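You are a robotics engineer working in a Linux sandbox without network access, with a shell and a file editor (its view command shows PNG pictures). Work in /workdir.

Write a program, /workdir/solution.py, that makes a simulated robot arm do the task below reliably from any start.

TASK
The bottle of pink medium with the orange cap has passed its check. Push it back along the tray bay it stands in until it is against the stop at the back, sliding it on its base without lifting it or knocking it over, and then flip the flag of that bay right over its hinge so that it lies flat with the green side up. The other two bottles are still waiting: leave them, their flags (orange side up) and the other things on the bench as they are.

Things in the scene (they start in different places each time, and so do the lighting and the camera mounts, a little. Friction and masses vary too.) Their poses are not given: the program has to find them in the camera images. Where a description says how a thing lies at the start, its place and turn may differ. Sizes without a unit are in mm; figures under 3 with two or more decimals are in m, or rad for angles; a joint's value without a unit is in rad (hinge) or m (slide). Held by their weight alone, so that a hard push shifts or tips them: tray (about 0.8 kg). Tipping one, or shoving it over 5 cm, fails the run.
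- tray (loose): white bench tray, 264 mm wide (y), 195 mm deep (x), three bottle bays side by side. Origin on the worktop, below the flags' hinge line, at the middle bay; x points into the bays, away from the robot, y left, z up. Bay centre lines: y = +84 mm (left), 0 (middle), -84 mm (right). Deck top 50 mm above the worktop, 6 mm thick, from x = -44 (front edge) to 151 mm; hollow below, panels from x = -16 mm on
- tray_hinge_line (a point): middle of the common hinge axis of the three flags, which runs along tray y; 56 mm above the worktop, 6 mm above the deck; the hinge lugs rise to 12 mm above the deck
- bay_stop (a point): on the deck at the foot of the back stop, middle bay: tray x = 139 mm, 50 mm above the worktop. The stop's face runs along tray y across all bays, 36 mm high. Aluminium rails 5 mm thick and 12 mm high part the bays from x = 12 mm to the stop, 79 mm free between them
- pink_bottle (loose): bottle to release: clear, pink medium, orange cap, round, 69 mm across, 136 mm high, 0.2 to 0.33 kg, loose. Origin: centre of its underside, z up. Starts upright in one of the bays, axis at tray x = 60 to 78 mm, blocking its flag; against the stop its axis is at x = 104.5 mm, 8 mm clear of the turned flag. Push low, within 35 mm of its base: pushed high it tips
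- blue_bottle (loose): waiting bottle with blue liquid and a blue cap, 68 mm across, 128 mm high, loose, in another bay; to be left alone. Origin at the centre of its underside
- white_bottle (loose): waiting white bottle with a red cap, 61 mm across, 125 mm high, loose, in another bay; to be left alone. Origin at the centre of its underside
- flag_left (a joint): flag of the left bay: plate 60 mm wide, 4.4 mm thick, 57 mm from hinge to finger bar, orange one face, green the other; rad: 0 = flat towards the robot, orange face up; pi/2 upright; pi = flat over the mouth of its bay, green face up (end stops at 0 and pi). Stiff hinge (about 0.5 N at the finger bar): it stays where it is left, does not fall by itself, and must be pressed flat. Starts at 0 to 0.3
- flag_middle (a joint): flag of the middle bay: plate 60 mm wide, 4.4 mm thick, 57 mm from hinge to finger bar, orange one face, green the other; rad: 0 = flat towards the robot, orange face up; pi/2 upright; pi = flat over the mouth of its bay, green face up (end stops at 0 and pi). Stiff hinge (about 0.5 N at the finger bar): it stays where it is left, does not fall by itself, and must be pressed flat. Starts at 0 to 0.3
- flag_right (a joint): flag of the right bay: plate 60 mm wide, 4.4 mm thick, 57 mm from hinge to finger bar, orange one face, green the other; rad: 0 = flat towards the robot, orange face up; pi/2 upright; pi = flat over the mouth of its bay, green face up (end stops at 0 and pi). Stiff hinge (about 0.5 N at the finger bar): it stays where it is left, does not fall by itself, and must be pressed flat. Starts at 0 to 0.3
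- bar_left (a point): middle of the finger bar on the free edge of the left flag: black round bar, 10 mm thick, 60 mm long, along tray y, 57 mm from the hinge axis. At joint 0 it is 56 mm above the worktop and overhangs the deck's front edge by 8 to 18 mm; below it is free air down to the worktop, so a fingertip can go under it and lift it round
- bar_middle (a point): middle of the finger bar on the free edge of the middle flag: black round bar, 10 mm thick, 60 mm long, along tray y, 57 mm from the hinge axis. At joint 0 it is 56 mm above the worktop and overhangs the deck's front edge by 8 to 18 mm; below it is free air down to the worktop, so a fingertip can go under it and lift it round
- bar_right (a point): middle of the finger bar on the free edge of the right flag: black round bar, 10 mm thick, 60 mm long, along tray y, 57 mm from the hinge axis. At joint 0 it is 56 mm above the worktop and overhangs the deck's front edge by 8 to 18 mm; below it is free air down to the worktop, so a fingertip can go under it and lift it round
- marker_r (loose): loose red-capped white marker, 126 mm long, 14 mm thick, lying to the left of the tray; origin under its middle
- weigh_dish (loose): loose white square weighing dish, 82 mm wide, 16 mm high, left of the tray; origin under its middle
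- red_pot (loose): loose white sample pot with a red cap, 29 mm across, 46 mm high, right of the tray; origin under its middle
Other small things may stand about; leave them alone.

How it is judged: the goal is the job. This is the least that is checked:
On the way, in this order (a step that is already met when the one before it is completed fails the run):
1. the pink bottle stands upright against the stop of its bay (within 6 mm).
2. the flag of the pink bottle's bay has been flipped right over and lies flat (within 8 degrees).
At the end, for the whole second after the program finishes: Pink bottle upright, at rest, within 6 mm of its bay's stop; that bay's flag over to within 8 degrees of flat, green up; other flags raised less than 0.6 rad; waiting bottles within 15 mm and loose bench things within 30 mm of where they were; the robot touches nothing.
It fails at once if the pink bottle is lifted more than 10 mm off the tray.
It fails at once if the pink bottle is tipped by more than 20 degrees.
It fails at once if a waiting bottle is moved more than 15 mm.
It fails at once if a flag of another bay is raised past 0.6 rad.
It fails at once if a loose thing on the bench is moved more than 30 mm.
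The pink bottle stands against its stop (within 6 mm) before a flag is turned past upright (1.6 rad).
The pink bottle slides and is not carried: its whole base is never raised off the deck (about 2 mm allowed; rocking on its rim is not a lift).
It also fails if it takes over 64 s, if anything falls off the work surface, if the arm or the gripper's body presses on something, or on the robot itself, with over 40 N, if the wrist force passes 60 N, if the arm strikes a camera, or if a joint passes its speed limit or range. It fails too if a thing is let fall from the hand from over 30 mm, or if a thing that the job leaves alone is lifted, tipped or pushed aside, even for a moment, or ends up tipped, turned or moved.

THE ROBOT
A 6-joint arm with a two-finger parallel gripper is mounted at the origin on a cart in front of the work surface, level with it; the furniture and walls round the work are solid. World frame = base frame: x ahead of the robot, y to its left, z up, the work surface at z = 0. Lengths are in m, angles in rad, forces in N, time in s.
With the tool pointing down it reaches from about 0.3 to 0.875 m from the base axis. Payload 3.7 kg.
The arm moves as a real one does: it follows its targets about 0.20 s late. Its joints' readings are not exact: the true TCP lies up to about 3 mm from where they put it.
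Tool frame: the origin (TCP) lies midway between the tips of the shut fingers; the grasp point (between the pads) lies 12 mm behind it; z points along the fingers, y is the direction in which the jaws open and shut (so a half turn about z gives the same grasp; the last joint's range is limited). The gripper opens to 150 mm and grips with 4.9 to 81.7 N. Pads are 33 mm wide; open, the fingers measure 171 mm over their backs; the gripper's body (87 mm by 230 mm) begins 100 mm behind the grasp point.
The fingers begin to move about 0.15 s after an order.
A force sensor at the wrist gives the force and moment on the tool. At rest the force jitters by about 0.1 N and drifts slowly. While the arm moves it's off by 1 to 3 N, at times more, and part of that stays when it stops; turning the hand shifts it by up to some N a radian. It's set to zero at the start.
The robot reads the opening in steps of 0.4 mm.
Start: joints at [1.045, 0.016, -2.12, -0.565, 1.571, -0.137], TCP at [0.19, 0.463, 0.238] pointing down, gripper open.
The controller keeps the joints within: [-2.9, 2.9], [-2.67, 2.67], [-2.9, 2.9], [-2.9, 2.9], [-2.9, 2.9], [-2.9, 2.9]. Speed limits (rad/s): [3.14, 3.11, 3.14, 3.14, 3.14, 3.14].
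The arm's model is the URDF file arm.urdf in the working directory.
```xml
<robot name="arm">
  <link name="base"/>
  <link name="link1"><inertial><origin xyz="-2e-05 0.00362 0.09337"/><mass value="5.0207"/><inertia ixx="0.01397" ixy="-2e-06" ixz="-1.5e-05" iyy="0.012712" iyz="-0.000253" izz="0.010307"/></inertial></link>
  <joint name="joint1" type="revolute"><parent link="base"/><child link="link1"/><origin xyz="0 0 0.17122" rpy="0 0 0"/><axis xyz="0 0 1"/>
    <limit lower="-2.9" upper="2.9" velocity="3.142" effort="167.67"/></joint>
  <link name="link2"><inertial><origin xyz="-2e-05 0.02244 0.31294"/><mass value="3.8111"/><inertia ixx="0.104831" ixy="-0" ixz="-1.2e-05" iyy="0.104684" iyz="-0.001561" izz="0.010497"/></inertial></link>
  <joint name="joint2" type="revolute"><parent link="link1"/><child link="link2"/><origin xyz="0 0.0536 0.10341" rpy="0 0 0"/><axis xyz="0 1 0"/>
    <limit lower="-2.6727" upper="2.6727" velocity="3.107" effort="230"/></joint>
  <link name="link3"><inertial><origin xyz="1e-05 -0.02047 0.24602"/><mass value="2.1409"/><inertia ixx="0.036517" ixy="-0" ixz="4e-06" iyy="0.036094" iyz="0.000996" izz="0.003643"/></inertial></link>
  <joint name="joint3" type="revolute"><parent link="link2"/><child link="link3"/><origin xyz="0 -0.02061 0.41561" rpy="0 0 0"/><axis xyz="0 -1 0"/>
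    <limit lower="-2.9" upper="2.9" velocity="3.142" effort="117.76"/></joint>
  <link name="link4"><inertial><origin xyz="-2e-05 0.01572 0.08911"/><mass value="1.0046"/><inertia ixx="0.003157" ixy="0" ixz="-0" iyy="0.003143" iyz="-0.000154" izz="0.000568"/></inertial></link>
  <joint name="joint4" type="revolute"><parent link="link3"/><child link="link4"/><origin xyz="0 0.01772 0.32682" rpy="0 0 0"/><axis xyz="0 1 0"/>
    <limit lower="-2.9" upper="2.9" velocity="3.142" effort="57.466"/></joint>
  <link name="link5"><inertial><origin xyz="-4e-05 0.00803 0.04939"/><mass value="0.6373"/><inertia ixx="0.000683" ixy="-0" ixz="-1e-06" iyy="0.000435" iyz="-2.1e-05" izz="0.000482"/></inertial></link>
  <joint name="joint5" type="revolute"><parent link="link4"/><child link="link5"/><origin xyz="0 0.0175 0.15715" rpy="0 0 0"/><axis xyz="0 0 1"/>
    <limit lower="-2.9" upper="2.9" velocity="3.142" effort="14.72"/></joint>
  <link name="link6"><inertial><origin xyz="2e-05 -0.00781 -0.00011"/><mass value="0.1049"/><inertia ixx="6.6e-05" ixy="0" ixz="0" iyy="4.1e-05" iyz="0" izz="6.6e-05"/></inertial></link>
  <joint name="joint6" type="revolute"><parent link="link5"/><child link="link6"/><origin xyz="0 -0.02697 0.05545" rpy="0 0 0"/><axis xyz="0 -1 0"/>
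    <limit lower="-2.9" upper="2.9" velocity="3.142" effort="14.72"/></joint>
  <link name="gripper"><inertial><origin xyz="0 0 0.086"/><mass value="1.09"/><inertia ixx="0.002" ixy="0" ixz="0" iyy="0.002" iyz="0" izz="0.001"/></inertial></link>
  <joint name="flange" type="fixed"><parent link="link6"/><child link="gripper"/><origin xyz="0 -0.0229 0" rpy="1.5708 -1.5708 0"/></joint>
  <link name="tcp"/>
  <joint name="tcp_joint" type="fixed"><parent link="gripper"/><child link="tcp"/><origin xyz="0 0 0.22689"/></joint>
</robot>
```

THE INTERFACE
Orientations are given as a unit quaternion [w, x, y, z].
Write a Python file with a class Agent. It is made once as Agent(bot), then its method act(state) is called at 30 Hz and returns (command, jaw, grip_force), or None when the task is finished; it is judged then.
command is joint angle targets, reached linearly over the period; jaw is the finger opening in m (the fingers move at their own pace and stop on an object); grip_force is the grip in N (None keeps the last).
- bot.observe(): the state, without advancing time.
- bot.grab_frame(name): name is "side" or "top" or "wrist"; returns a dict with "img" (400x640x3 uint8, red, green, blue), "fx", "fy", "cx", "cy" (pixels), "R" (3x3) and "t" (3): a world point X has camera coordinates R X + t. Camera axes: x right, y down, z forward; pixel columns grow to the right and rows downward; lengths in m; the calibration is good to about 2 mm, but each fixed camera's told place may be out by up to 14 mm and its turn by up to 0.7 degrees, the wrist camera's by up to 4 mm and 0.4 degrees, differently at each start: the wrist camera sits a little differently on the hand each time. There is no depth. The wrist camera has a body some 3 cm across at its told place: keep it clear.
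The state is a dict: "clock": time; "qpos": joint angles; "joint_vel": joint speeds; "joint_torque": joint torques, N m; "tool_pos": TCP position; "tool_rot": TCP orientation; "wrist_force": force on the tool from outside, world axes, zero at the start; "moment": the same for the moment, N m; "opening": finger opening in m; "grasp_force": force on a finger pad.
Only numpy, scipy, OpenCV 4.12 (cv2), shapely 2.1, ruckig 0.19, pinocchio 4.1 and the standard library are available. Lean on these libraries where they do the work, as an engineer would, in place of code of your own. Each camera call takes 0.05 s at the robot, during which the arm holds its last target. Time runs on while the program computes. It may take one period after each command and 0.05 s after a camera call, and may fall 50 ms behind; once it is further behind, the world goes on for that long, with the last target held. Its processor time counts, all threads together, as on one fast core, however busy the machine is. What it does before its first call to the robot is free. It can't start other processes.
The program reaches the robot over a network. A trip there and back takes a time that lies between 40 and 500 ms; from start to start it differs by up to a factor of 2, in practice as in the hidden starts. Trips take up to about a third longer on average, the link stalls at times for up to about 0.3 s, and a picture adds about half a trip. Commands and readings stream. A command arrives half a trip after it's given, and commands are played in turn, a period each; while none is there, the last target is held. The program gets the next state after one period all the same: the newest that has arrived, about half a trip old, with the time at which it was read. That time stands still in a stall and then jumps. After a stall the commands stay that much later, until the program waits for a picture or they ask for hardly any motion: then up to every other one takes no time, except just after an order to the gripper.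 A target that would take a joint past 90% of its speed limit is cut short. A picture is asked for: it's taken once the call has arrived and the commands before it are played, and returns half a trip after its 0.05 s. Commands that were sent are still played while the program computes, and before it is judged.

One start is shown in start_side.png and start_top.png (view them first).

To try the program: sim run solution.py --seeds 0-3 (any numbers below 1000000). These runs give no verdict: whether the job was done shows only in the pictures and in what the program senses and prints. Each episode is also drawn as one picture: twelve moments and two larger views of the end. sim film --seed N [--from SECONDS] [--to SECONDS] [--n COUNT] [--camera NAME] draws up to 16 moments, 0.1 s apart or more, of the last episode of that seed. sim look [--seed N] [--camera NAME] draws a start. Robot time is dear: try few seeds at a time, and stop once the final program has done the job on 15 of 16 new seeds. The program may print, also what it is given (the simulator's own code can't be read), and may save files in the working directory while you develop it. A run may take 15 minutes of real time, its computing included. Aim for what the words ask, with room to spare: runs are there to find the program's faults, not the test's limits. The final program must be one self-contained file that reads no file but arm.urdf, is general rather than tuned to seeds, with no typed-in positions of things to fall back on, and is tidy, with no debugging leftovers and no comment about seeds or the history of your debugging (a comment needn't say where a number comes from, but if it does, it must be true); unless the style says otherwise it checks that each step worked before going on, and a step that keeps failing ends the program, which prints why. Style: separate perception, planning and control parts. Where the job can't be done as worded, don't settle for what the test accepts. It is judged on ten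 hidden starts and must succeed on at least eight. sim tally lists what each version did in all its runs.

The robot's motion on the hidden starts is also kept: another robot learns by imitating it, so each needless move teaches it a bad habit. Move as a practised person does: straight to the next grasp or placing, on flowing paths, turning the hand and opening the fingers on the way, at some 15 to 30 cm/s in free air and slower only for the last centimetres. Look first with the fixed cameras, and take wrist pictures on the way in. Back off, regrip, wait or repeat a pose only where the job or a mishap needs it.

View /workdir/start_side.png

View /workdir/start_top.png

```bash
cd /workdir; ls -la; sim --help; sim run --help; sim look --help; sim film --help; nproc; python -V
```

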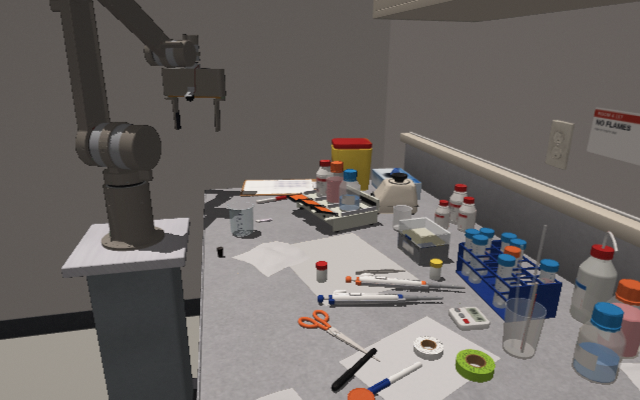

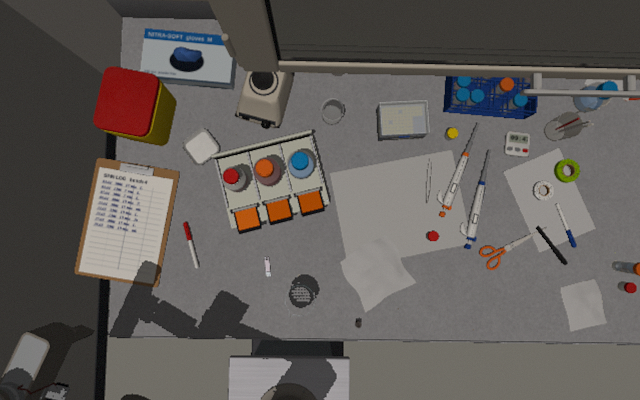

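```text
total 696
drwxr-xr-x  3 agent agent   4096 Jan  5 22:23 .
drwxr-xr-x 23 root  root    4096 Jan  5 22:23 ..
-rw-r--r--  1 agent agent   3048 Jan  1  1970 arm.urdf
drwxr-xr-x  2 agent agent   4096 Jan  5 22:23 pics
-rw-r--r--  1 agent agent 316408 Jan  1  1970 start_side.png
-rw-r--r--  1 agent agent 374457 Jan  1  1970 start_top.png
usage: sim [-h] {run,look,film,tally} ...

positional arguments:
  {run,look,film,tally}

options:
  -h, --help            show this help message and exit
usage: sim run [-h] [--seeds SEEDS] [--film] program

positional arguments:
  program

options:
  -h, --help     show this help message and exit
  --seeds SEEDS
  --film
usage: sim look [-h] [--seed SEED] [--camera CAMERA]

options:
  -h, --help       show this help message and exit
  --seed SEED
  --camera CAMERA
usage: sim film [-h] [--seed SEED] [--from START] [--to STOP] [--n N]
                [--camera CAMERA]

options:
  -h, --help       show this help message and exit
  --seed SEED
  --from START
  --to STOP
  --n N
  --camera CAMERA
4
Python 3.13.15
```

```bash
cd /workdir; for s in 1 2 3 4 5 6; do sim look --seed $s --camera top; done; sim look --seed 1 --camera wrist; sim look --seed 1; ls pics
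```

```text
picture: /workdir/pics/look_1.png
picture: /workdir/pics/look_2.png
picture: /workdir/pics/look_3.png
picture: /workdir/pics/look_4.png
picture: /workdir/pics/look_5.png
picture: /workdir/pics/look_6.png
picture: /workdir/pics/look_7.png
picture: /workdir/pics/look_8.png
look_1.png
look_2.png
look_3.png
look_4.png
look_5.png
look_6.png
look_7.png
look_8.png
```

```bash
cd /workdir; python -c "
import cv2,numpy as np
I=[cv2.imread(f'pics/look_{i}.png') for i in range(1,9)]
print([i.shape for i in I])
cv2.imwrite('pics/m.png',np.vstack([np.hstack(I[i:i+2]) for i in (0,2,4)]))
"
```

View /workdir/pics/m.png

View /workdir/pics/look_7.png

```text
[(400, 640, 3), (400, 640, 3), (400, 640, 3), (400, 640, 3), (400, 640, 3), (400, 640, 3), (400, 640, 3), (400, 640, 3)]
```

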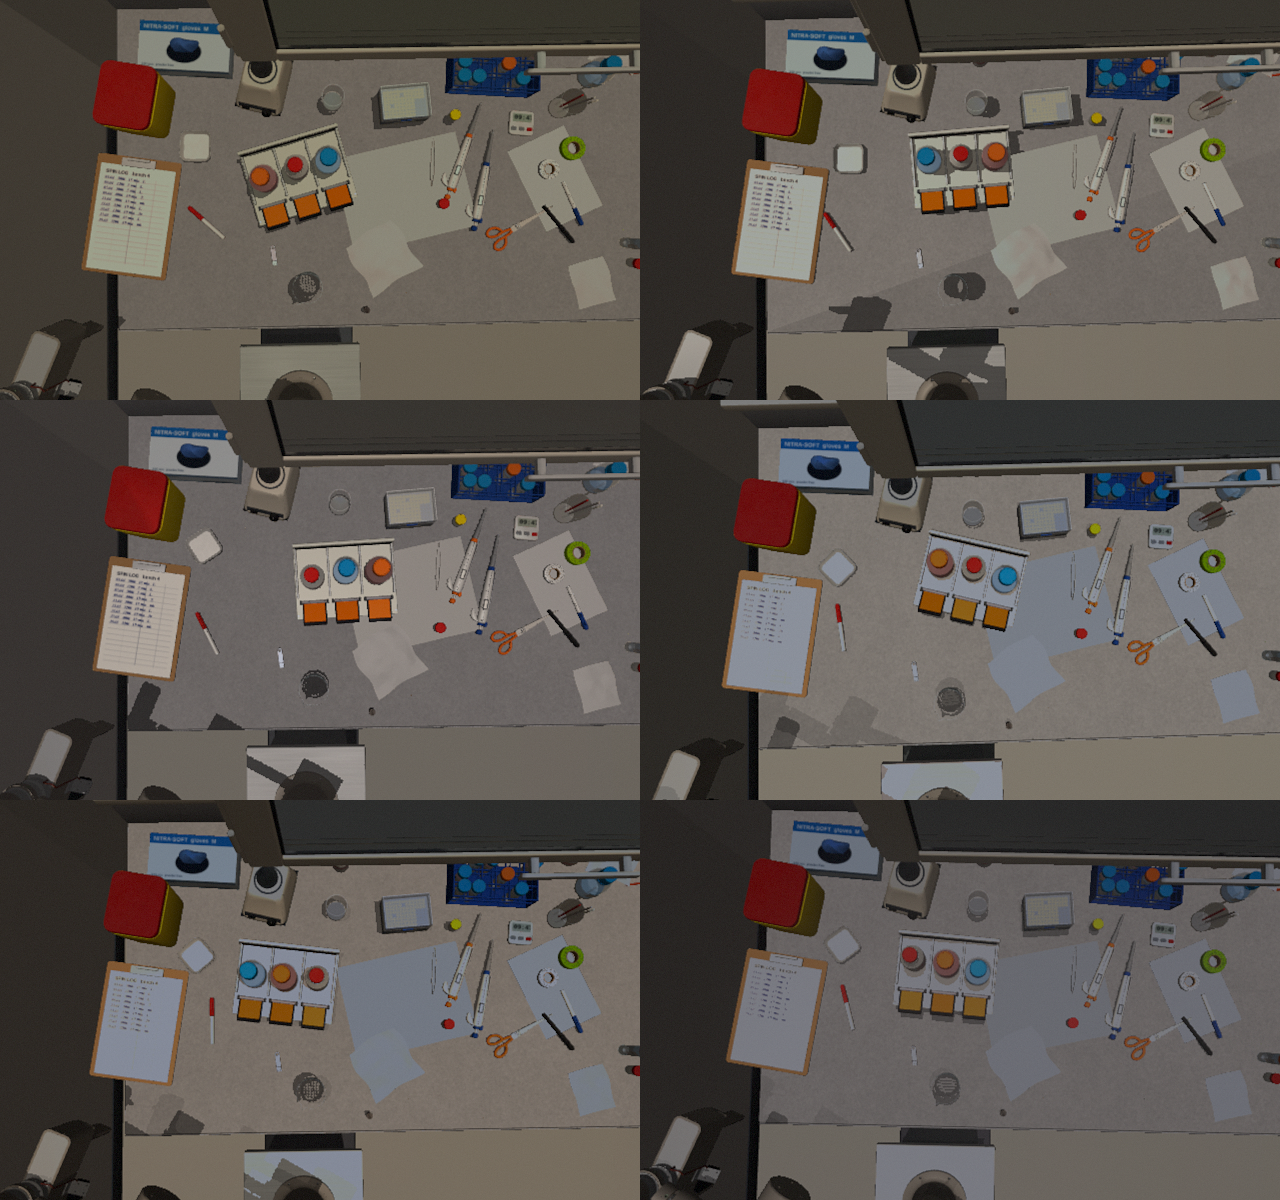

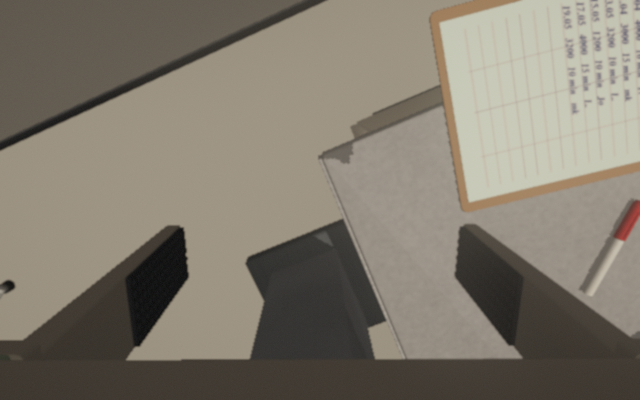

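```bash
cd /workdir; mkdir -p dev; cat > dev/probe.py <<'E'
import pickle,numpy as np,time
class Agent:
    def __init__(s,bot):
        s.bot=bot; s.n=0; s.d={}
        s.d['st']=bot.observe()
        for c in('top','side','wrist'):
            s.d[c]=bot.grab_frame(c); print(c,bot.observe()['clock'],{k:v for k,v in s.d[c].items() if k!='img'}, -np.array(s.d[c]['R']).T@s.d[c]['t'])
        print(s.d['st'])
    def act(s,st):
        s.n+=1
        if s.n%5==0: print(s.n,st['clock'],st['opening'])
        if s.n==70:
            for c in('top','side','wrist'): s.d[c+'2']=s.bot.grab_frame(c)
            pickle.dump(s.d,open('dev/probe.pkl','wb')); return None
        return s.d['st']['qpos'],0.0,30
E
sim run dev/probe.py --seeds 0; ls dev
```

```text
seed 0: ran (4.8 s)
  peaks (forces smoothed over 0.04 s; joint_speed as a share of its limit): {'wrist_N': 0.04, 'joint_speed': 0.0}
  printed:
    top 0.15 {'fx': 516.8550874988011, 'fy': 516.8550874988011, 'cx': 324.18369705107784, 'cy': 193.8396870283315, 'R': array([[-3.00063724e-03, -9.99995133e-01,  8.54188306e-04],
           [-9.98305728e-01,  2.94592916e-03, -5.81119226e-02],
           [ 5.81091234e-02, -1.02711388e-03, -9.98309709e-01]]), 't': array([-0.04663308,  0.58230812,  1.35683535])} [ 0.50233709 -0.04695467  1.38842078]
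    side 0.3667 {'fx': 439.5022383193609, 'fy': 439.5022383193609, 'cx': 323.9609980267082, 'cy': 204.35629217070314, 'R': array([[ 0.96076978, -0.27591443, -0.02815417],
           [-0.11532918, -0.30513317, -0.94530044],
           [ 0.25223126,  0.9114631 , -0.32498371]]), 't': array([-0.55294219,  0.10985671,  1.26081009])} [ 0.22590411 -1.26822567  0.49802271]
    wrist 0.575 {'fx': 392.4059759746797, 'fy': 392.4059759746797, 'cx': 315.68347066691643, 'cy': 199.5803202277506, 'R': array([[ 9.25071133e-01, -3.79793829e-01, -2.14831641e-04],
           [-3.67632375e-01, -8.95590959e-01,  2.50525989e-01],
           [-9.53406257e-02, -2.31675381e-01, -9.68109851e-01]]), 't': array([0.00609552, 0.45141205, 0.57641984])} [0.21527112 0.54013788 0.44494858]
    {'clock': 0.0, 'qpos': array([ 1.04519188,  0.01618357, -2.12045434, -0.56427427,  1.57080161,
           -0.13682148]), 'joint_vel': array([ 1.09320094e-03, -3.13617331e-03, -2.60105902e-03, -8.67918787e-04,
           -1.59972601e-03,  1.62385882e-05]), 'joint_torque': array([ 4.20938152e-02, -2.08895933e+01,  1.68357358e+01, -4.81529812e+00,
           -1.34482858e-02,  2.06123519e-02]), 'tool_pos': array([0.18924098, 0.46221293, 0.23787587]), 'tool_rot': array([ 3.41440972e-04,  8.30379928e-01,  5.57197058e-01, -7.05368378e-04]), 'wrist_force': array([0., 0., 0.]), 'moment': array([-7.57930361e-05, -1.06643223e-03,  6.45095948e-04]), 'grasp_force': 0.0, 'opening': 0.150084}
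    5 0.7083 0.150084
    10 0.8583 0.147312
    15 1.0333 0.119196
    20 1.2083 0.088308
    25 1.375 0.059003999999999994
    30 1.5417 0.029303999999999997
    35 1.7083 0.003168
    40 1.875 0.000396
    45 2.0333 0.000396
    50 2.2 0.000396
    55 2.375 0.000396
    60 2.5417 0.000396
    65 2.7 0.000396
    70 2.875 0.000396
seed 0 drawn, picture: /workdir/pics/film_1_0.png
1 run
probe.pkl
probe.py
```

```bash
cd /workdir; cat > dev/a.py <<'E'
import pickle,numpy as np,cv2
from scipy.spatial.transform import Rotation as Ro
np.set_printoptions(precision=4,suppress=True)
d=pickle.load(open('dev/probe.pkl','rb'))
st=d['st'];Rt=Ro.from_quat(st['tool_rot'],scalar_first=True).as_matrix();w=d['wrist']
print(Rt);print('cam in tool',Rt.T@(-w['R'].T@w['t']-st['tool_pos']));print(Rt.T@w['R'].T)
def z(k,x0,x1,y0,y1,s,g=1): return cv2.resize(np.clip(d[k]['img'][y0:y1,x0:x1,::-1]*float(g),0,255).astype('u1'),None,fx=s,fy=s,interpolation=cv2.INTER_CUBIC)
cv2.imwrite('pics/m.png',np.vstack([np.hstack([z('side',130,258,20,148,5,2),z('side2',130,258,20,148,5,2)]),np.hstack([z('side',270,398,130,258,5),z('top',208,336,115,243,5)]),np.hstack([z('wrist',0,640,0,400,1,2),z('wrist2',0,640,0,400,1,2)])]))
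def bp(c,u,v,z):
    c=d[c];o=-c['R'].T@c['t'];r=c['R'].T@np.array([(u-c['cx'])/c['fx'],(v-c['cy'])/c['fy'],1]);return o+r*(z-o[2])/r[2]
print(bp('top',279,209,.056),bp('top',302,292,.04),bp('top',268,266,0),bp('side',242,233,0))
E
python dev/a.py
```

View /workdir/pics/m.png

View /workdir/pics/film_1_0.png

```text
[[ 0.3791  0.9254 -0.0008]
 [ 0.9254 -0.3791 -0.0014]
 [-0.0016 -0.0002 -1.    ]]
cam in tool [ 0.0817 -0.0055 -0.2072]
[[-0.0008 -0.9685 -0.249 ]
 [ 1.     -0.0008 -0.0002]
 [-0.     -0.249   0.9685]]
[0.5411 0.0683 0.056 ] [0.3269 0.0098 0.04  ] [0.3907 0.1021 0.    ] [ 0.3115 -0.0367  0.    ]
```

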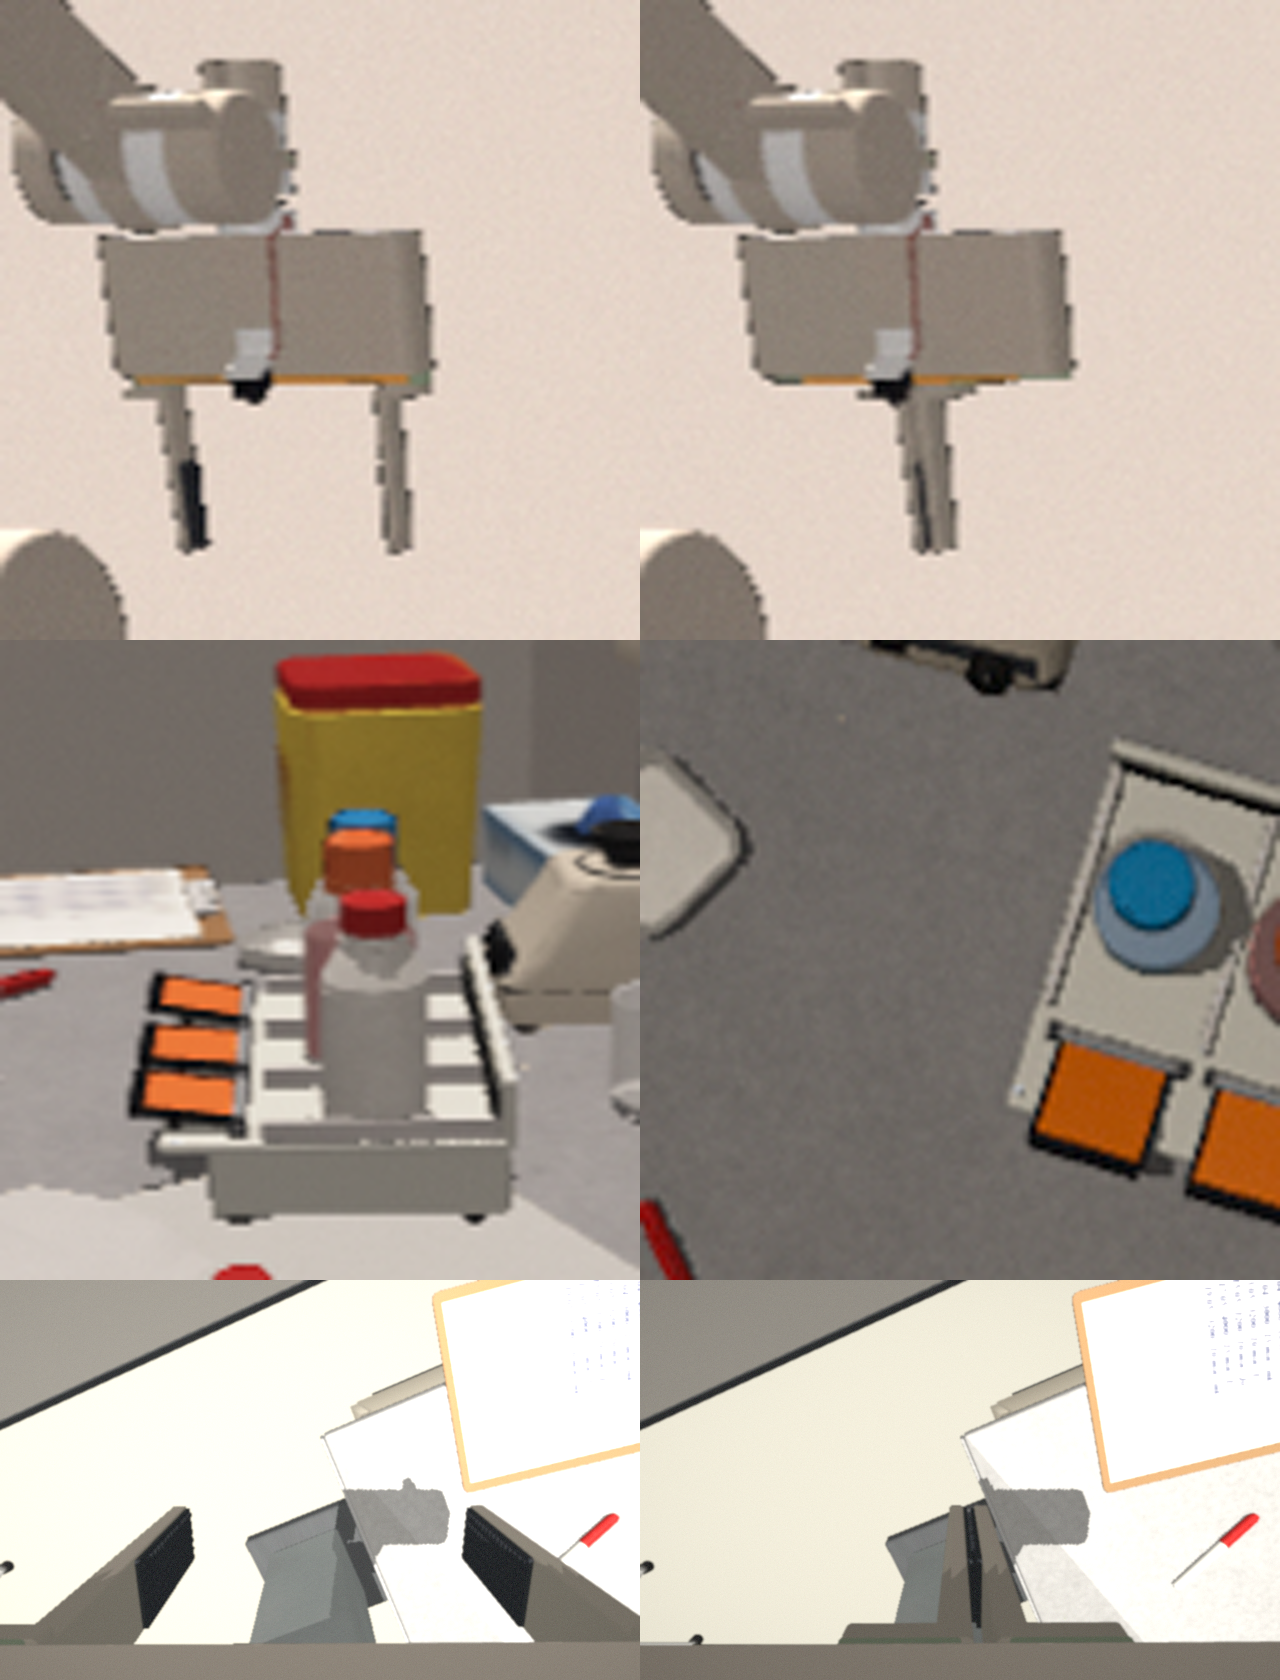

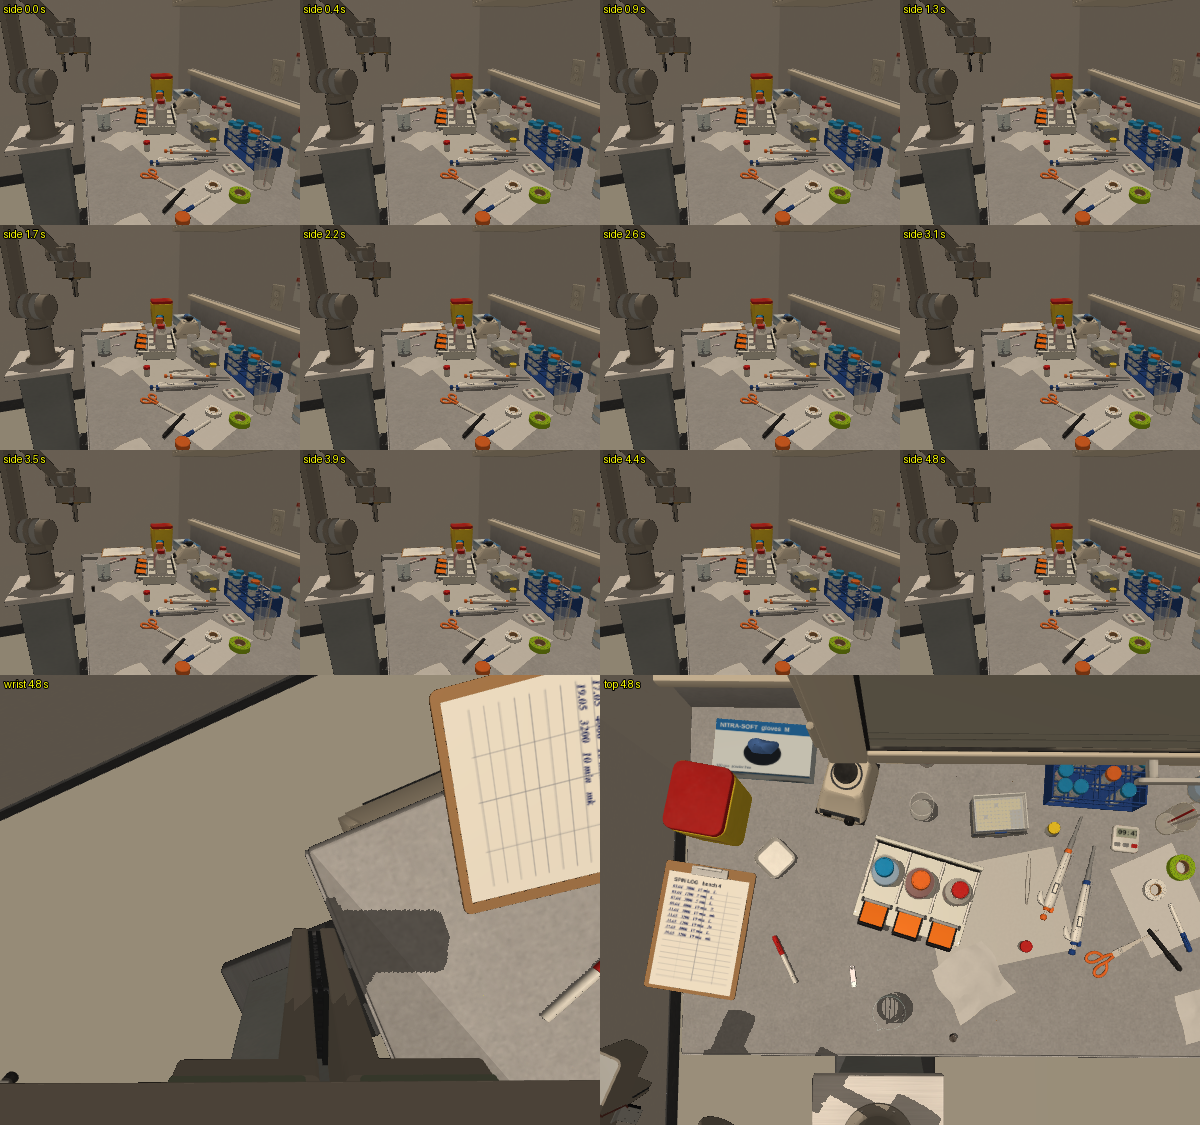

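```bash
cd /workdir; cat >> dev/a.py <<'E'
cv2.imwrite('pics/m.png',np.vstack([np.hstack([z('wrist',100,228,220,348,5,3),z('wrist',440,568,220,348,5,3)]),np.hstack([z('wrist2',298,362,215,279,10,3),z('top',0,128,272,400,5,2)]),np.hstack([z('side',200,328,170,298,5,1.3),z('top',250,378,220,348,5,1.5)])]))
def tp(u,v,y):
    o=Rt.T@(-w['R'].T@w['t']-st['tool_pos']);r=Rt.T@w['R'].T@np.array([(u-w['cx'])/w['fx'],(v-w['cy'])/w['fy'],1]);return 1e3*(o+r*(y-o[1])/r[1])
g=w['img'].max(2)
m=(g<22).astype('u1');m=cv2.morphologyEx(m,cv2.MORPH_CLOSE,np.ones((3,3)))
for c in cv2.findContours(m,0,1)[0]:
    if cv2.contourArea(c)>500:
        for u,v in cv2.approxPolyDP(c,1.5,True)[:,0]: print(u,v,tp(u,v,.075*np.sign(u-320)+.002))
E
python dev/a.py
```

View /workdir/pics/m.png

```text
[[ 0.3791  0.9254 -0.0008]
 [ 0.9254 -0.3791 -0.0014]
 [-0.0016 -0.0002 -1.    ]]
cam in tool [ 0.0817 -0.0055 -0.2072]
[[-0.0008 -0.9685 -0.249 ]
 [ 1.     -0.0008 -0.0002]
 [-0.     -0.249   0.9685]]
[0.5411 0.0683 0.056 ] [0.3269 0.0098 0.04  ] [0.3907 0.1021 0.    ] [ 0.3115 -0.0367  0.    ]
468 238 [ 8.461  77.     -6.4054]
471 244 [  6.7837  77.     -11.0747]
477 248 [  7.584   77.     -18.8805]
477 251 [  6.096   77.     -19.2601]
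486 256 [  7.7392  77.     -29.7976]
489 262 [  6.2486  77.     -33.5775]
482 262 [  3.0752  77.     -26.2646]
479 256 [  4.5716  77.     -22.1884]
473 253 [  3.1578  77.     -14.7375]
467 246 [ 3.7472 77.     -6.1562]
464 267 [-9.1595 77.     -4.9756]
465 279 [-14.9838  77.      -7.9712]
520 344 [-14.4282  77.     -68.1433]
525 328 [ -6.0147  77.     -69.9043]
526 307 [  2.3926  77.     -68.5153]
530 292 [  9.4719  77.     -69.674 ]
529 285 [ 11.759   77.     -68.3578]
527 283 [ 11.8548  77.     -66.8493]
524 284 [ 10.4658  77.     -64.9249]
522 279 [ 11.7148  77.     -63.0493]
527 277 [ 14.1264  77.     -66.2687]
518 269 [ 14.2867  77.     -59.1869]
517 273 [ 12.3626  77.     -58.8574]
520 273 [ 13.3797  77.     -61.0369]
522 279 [ 11.7148  77.     -63.0493]
518 280 [  9.9369  77.     -60.2984]
516 275 [ 11.218   77.     -58.3204]
513 276 [  9.7419  77.     -56.159 ]
507 269 [ 10.4144  77.     -50.671 ]
499 268 [  7.7426  77.     -43.7238]
499 263 [  9.9248  77.     -43.1665]
495 264 [  7.8789  77.     -39.6188]
494 259 [  9.7087  77.     -38.1055]
491 259 [  8.4778  77.     -35.21  ]
487 253 [  9.5717  77.     -30.4762]
484 254 [  7.8118  77.     -27.4455]
480 247 [  9.423   77.     -22.1968]
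471 238 [  9.8745  77.     -10.2864]
187 230 [ 15.0451 -73.     -11.9622]
173 243 [ 15.6337 -73.     -32.648 ]
171 248 [ 14.2905 -73.     -35.644 ]
161 255 [ 15.6916 -73.     -47.4923]
158 261 [ 14.4629 -73.     -51.1722]
143 275 [ 15.0075 -73.     -66.0862]
140 283 [ 13.1732 -73.     -69.2637]
137 284 [ 13.9577 -73.     -71.6723]
141 308 [  3.4408 -73.     -70.8935]
140 317 [  0.5429 -73.     -72.5343]
143 318 [ -1.2437 -73.     -70.2949]
142 331 [ -5.6503 -73.     -72.3471]
144 332 [ -7.0469 -73.     -70.8763]
145 346 [-12.9173 -73.     -71.4643]
153 338 [-14.3575 -73.     -63.9662]
166 315 [-12.6683 -73.     -48.9432]
192 278 [-12.9713 -73.     -10.6529]
187 238 [ 10.9872 -73.     -13.0157]
182 246 [  9.7242 -73.     -21.2864]
173 254 [ 10.6015 -73.     -33.9532]
173 257 [  9.2292 -73.     -34.3091]
164 264 [ 10.5141 -73.     -45.3401]
164 269 [  8.3627 -73.     -45.8978]
157 270 [ 11.1843 -73.     -53.114 ]
157 273 [  9.9503 -73.     -53.4338]
152 277 [ 10.5455 -73.     -58.5403]
149 277 [ 11.8253 -73.     -61.2137]
148 273 [ 13.7987 -73.     -61.6802]
155 268 [ 12.8738 -73.     -54.8198]
157 263 [ 14.0636 -73.     -52.3679]
175 244 [ 14.2311 -73.     -30.2888]
179 243 [ 12.7355 -73.     -24.9919]
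179 239 [ 14.6457 -73.     -24.4962]
```

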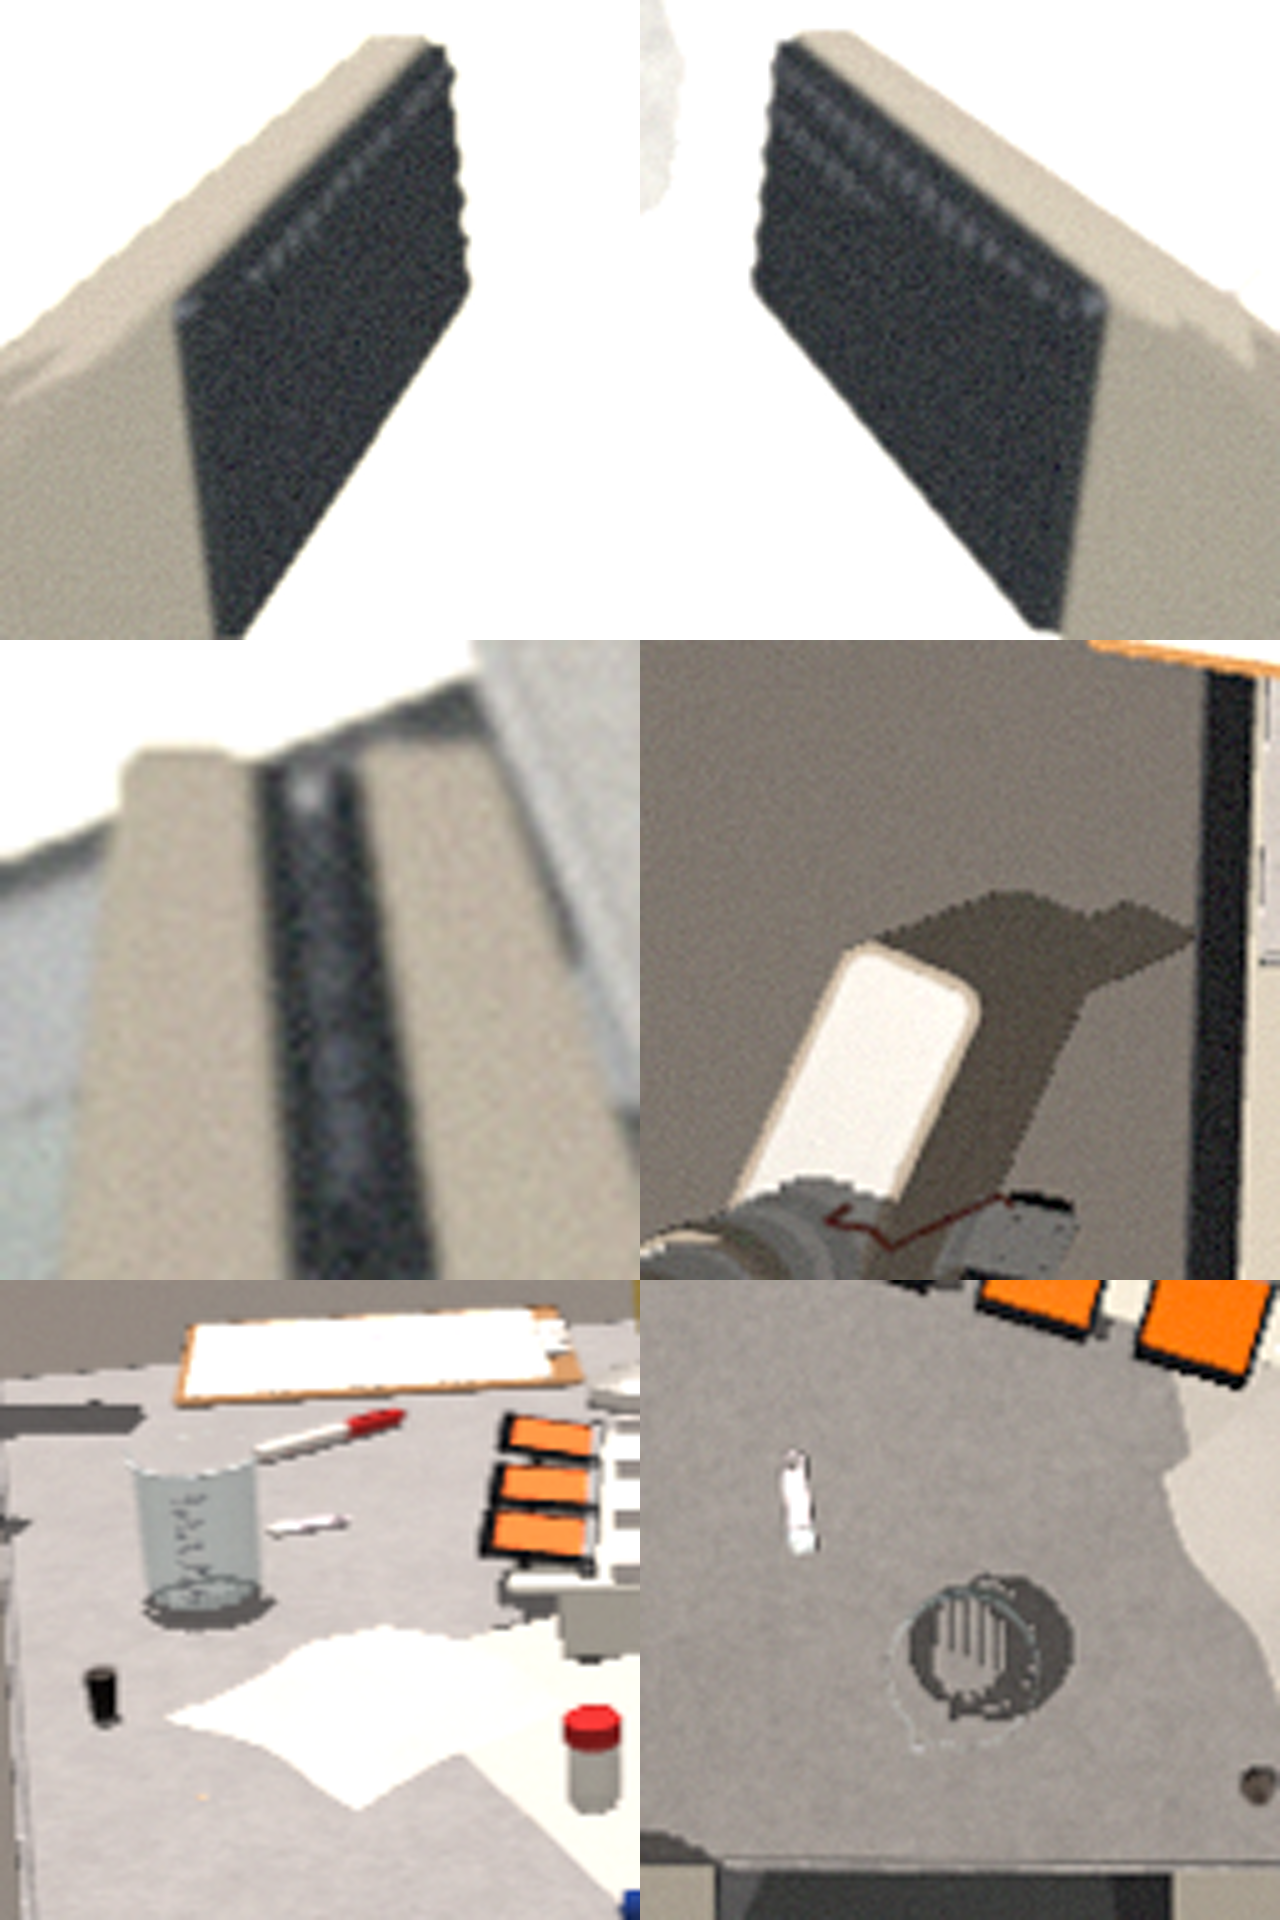

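```bash
cd /workdir; cat > dev/b.py <<'E'
exec(open('dev/a.py').read().split("cv2.imwrite")[0])
def ray(c,u,v):
    c=d[c];o=-c['R'].T@c['t'];r=c['R'].T@np.array([(u-c['cx'])/c['fx'],(v-c['cy'])/c['fy'],1]);return o,r/np.linalg.norm(r)
def tri(*a):
    A=sum(np.eye(3)-np.outer(r,r) for o,r in a);b=sum((np.eye(3)-np.outer(r,r))@o for o,r in a);return np.linalg.solve(A,b)
p=tri(ray('top',86,392),ray('side',180,99));print(p,Rt.T@(p-st['tool_pos']))
print('beaker top',tri(ray('top',250+325/5,220+390/5),ray('side',200+192/5,170+175/5)))
print('beaker bot',tri(ray('top',250+330/5,220+365/5),ray('side',200+205/5,170+312/5)))
E
python dev/b.py; sim film --seed 0 --from 3 --to 3.1 --n 1 --camera side
```

```text
[[ 0.3791  0.9254 -0.0008]
 [ 0.9254 -0.3791 -0.0014]
 [-0.0016 -0.0002 -1.    ]]
cam in tool [ 0.0817 -0.0055 -0.2072]
[[-0.0008 -0.9685 -0.249 ]
 [ 1.     -0.0008 -0.0002]
 [-0.     -0.249   0.9685]]
[0.1735 0.4188 0.3574] [-0.0463  0.0018 -0.1195]
beaker top [ 0.3136 -0.0241  0.0835]
beaker bot [ 0.314  -0.0252 -0.0031]
picture: /workdir/pics/part_0_0.png
```

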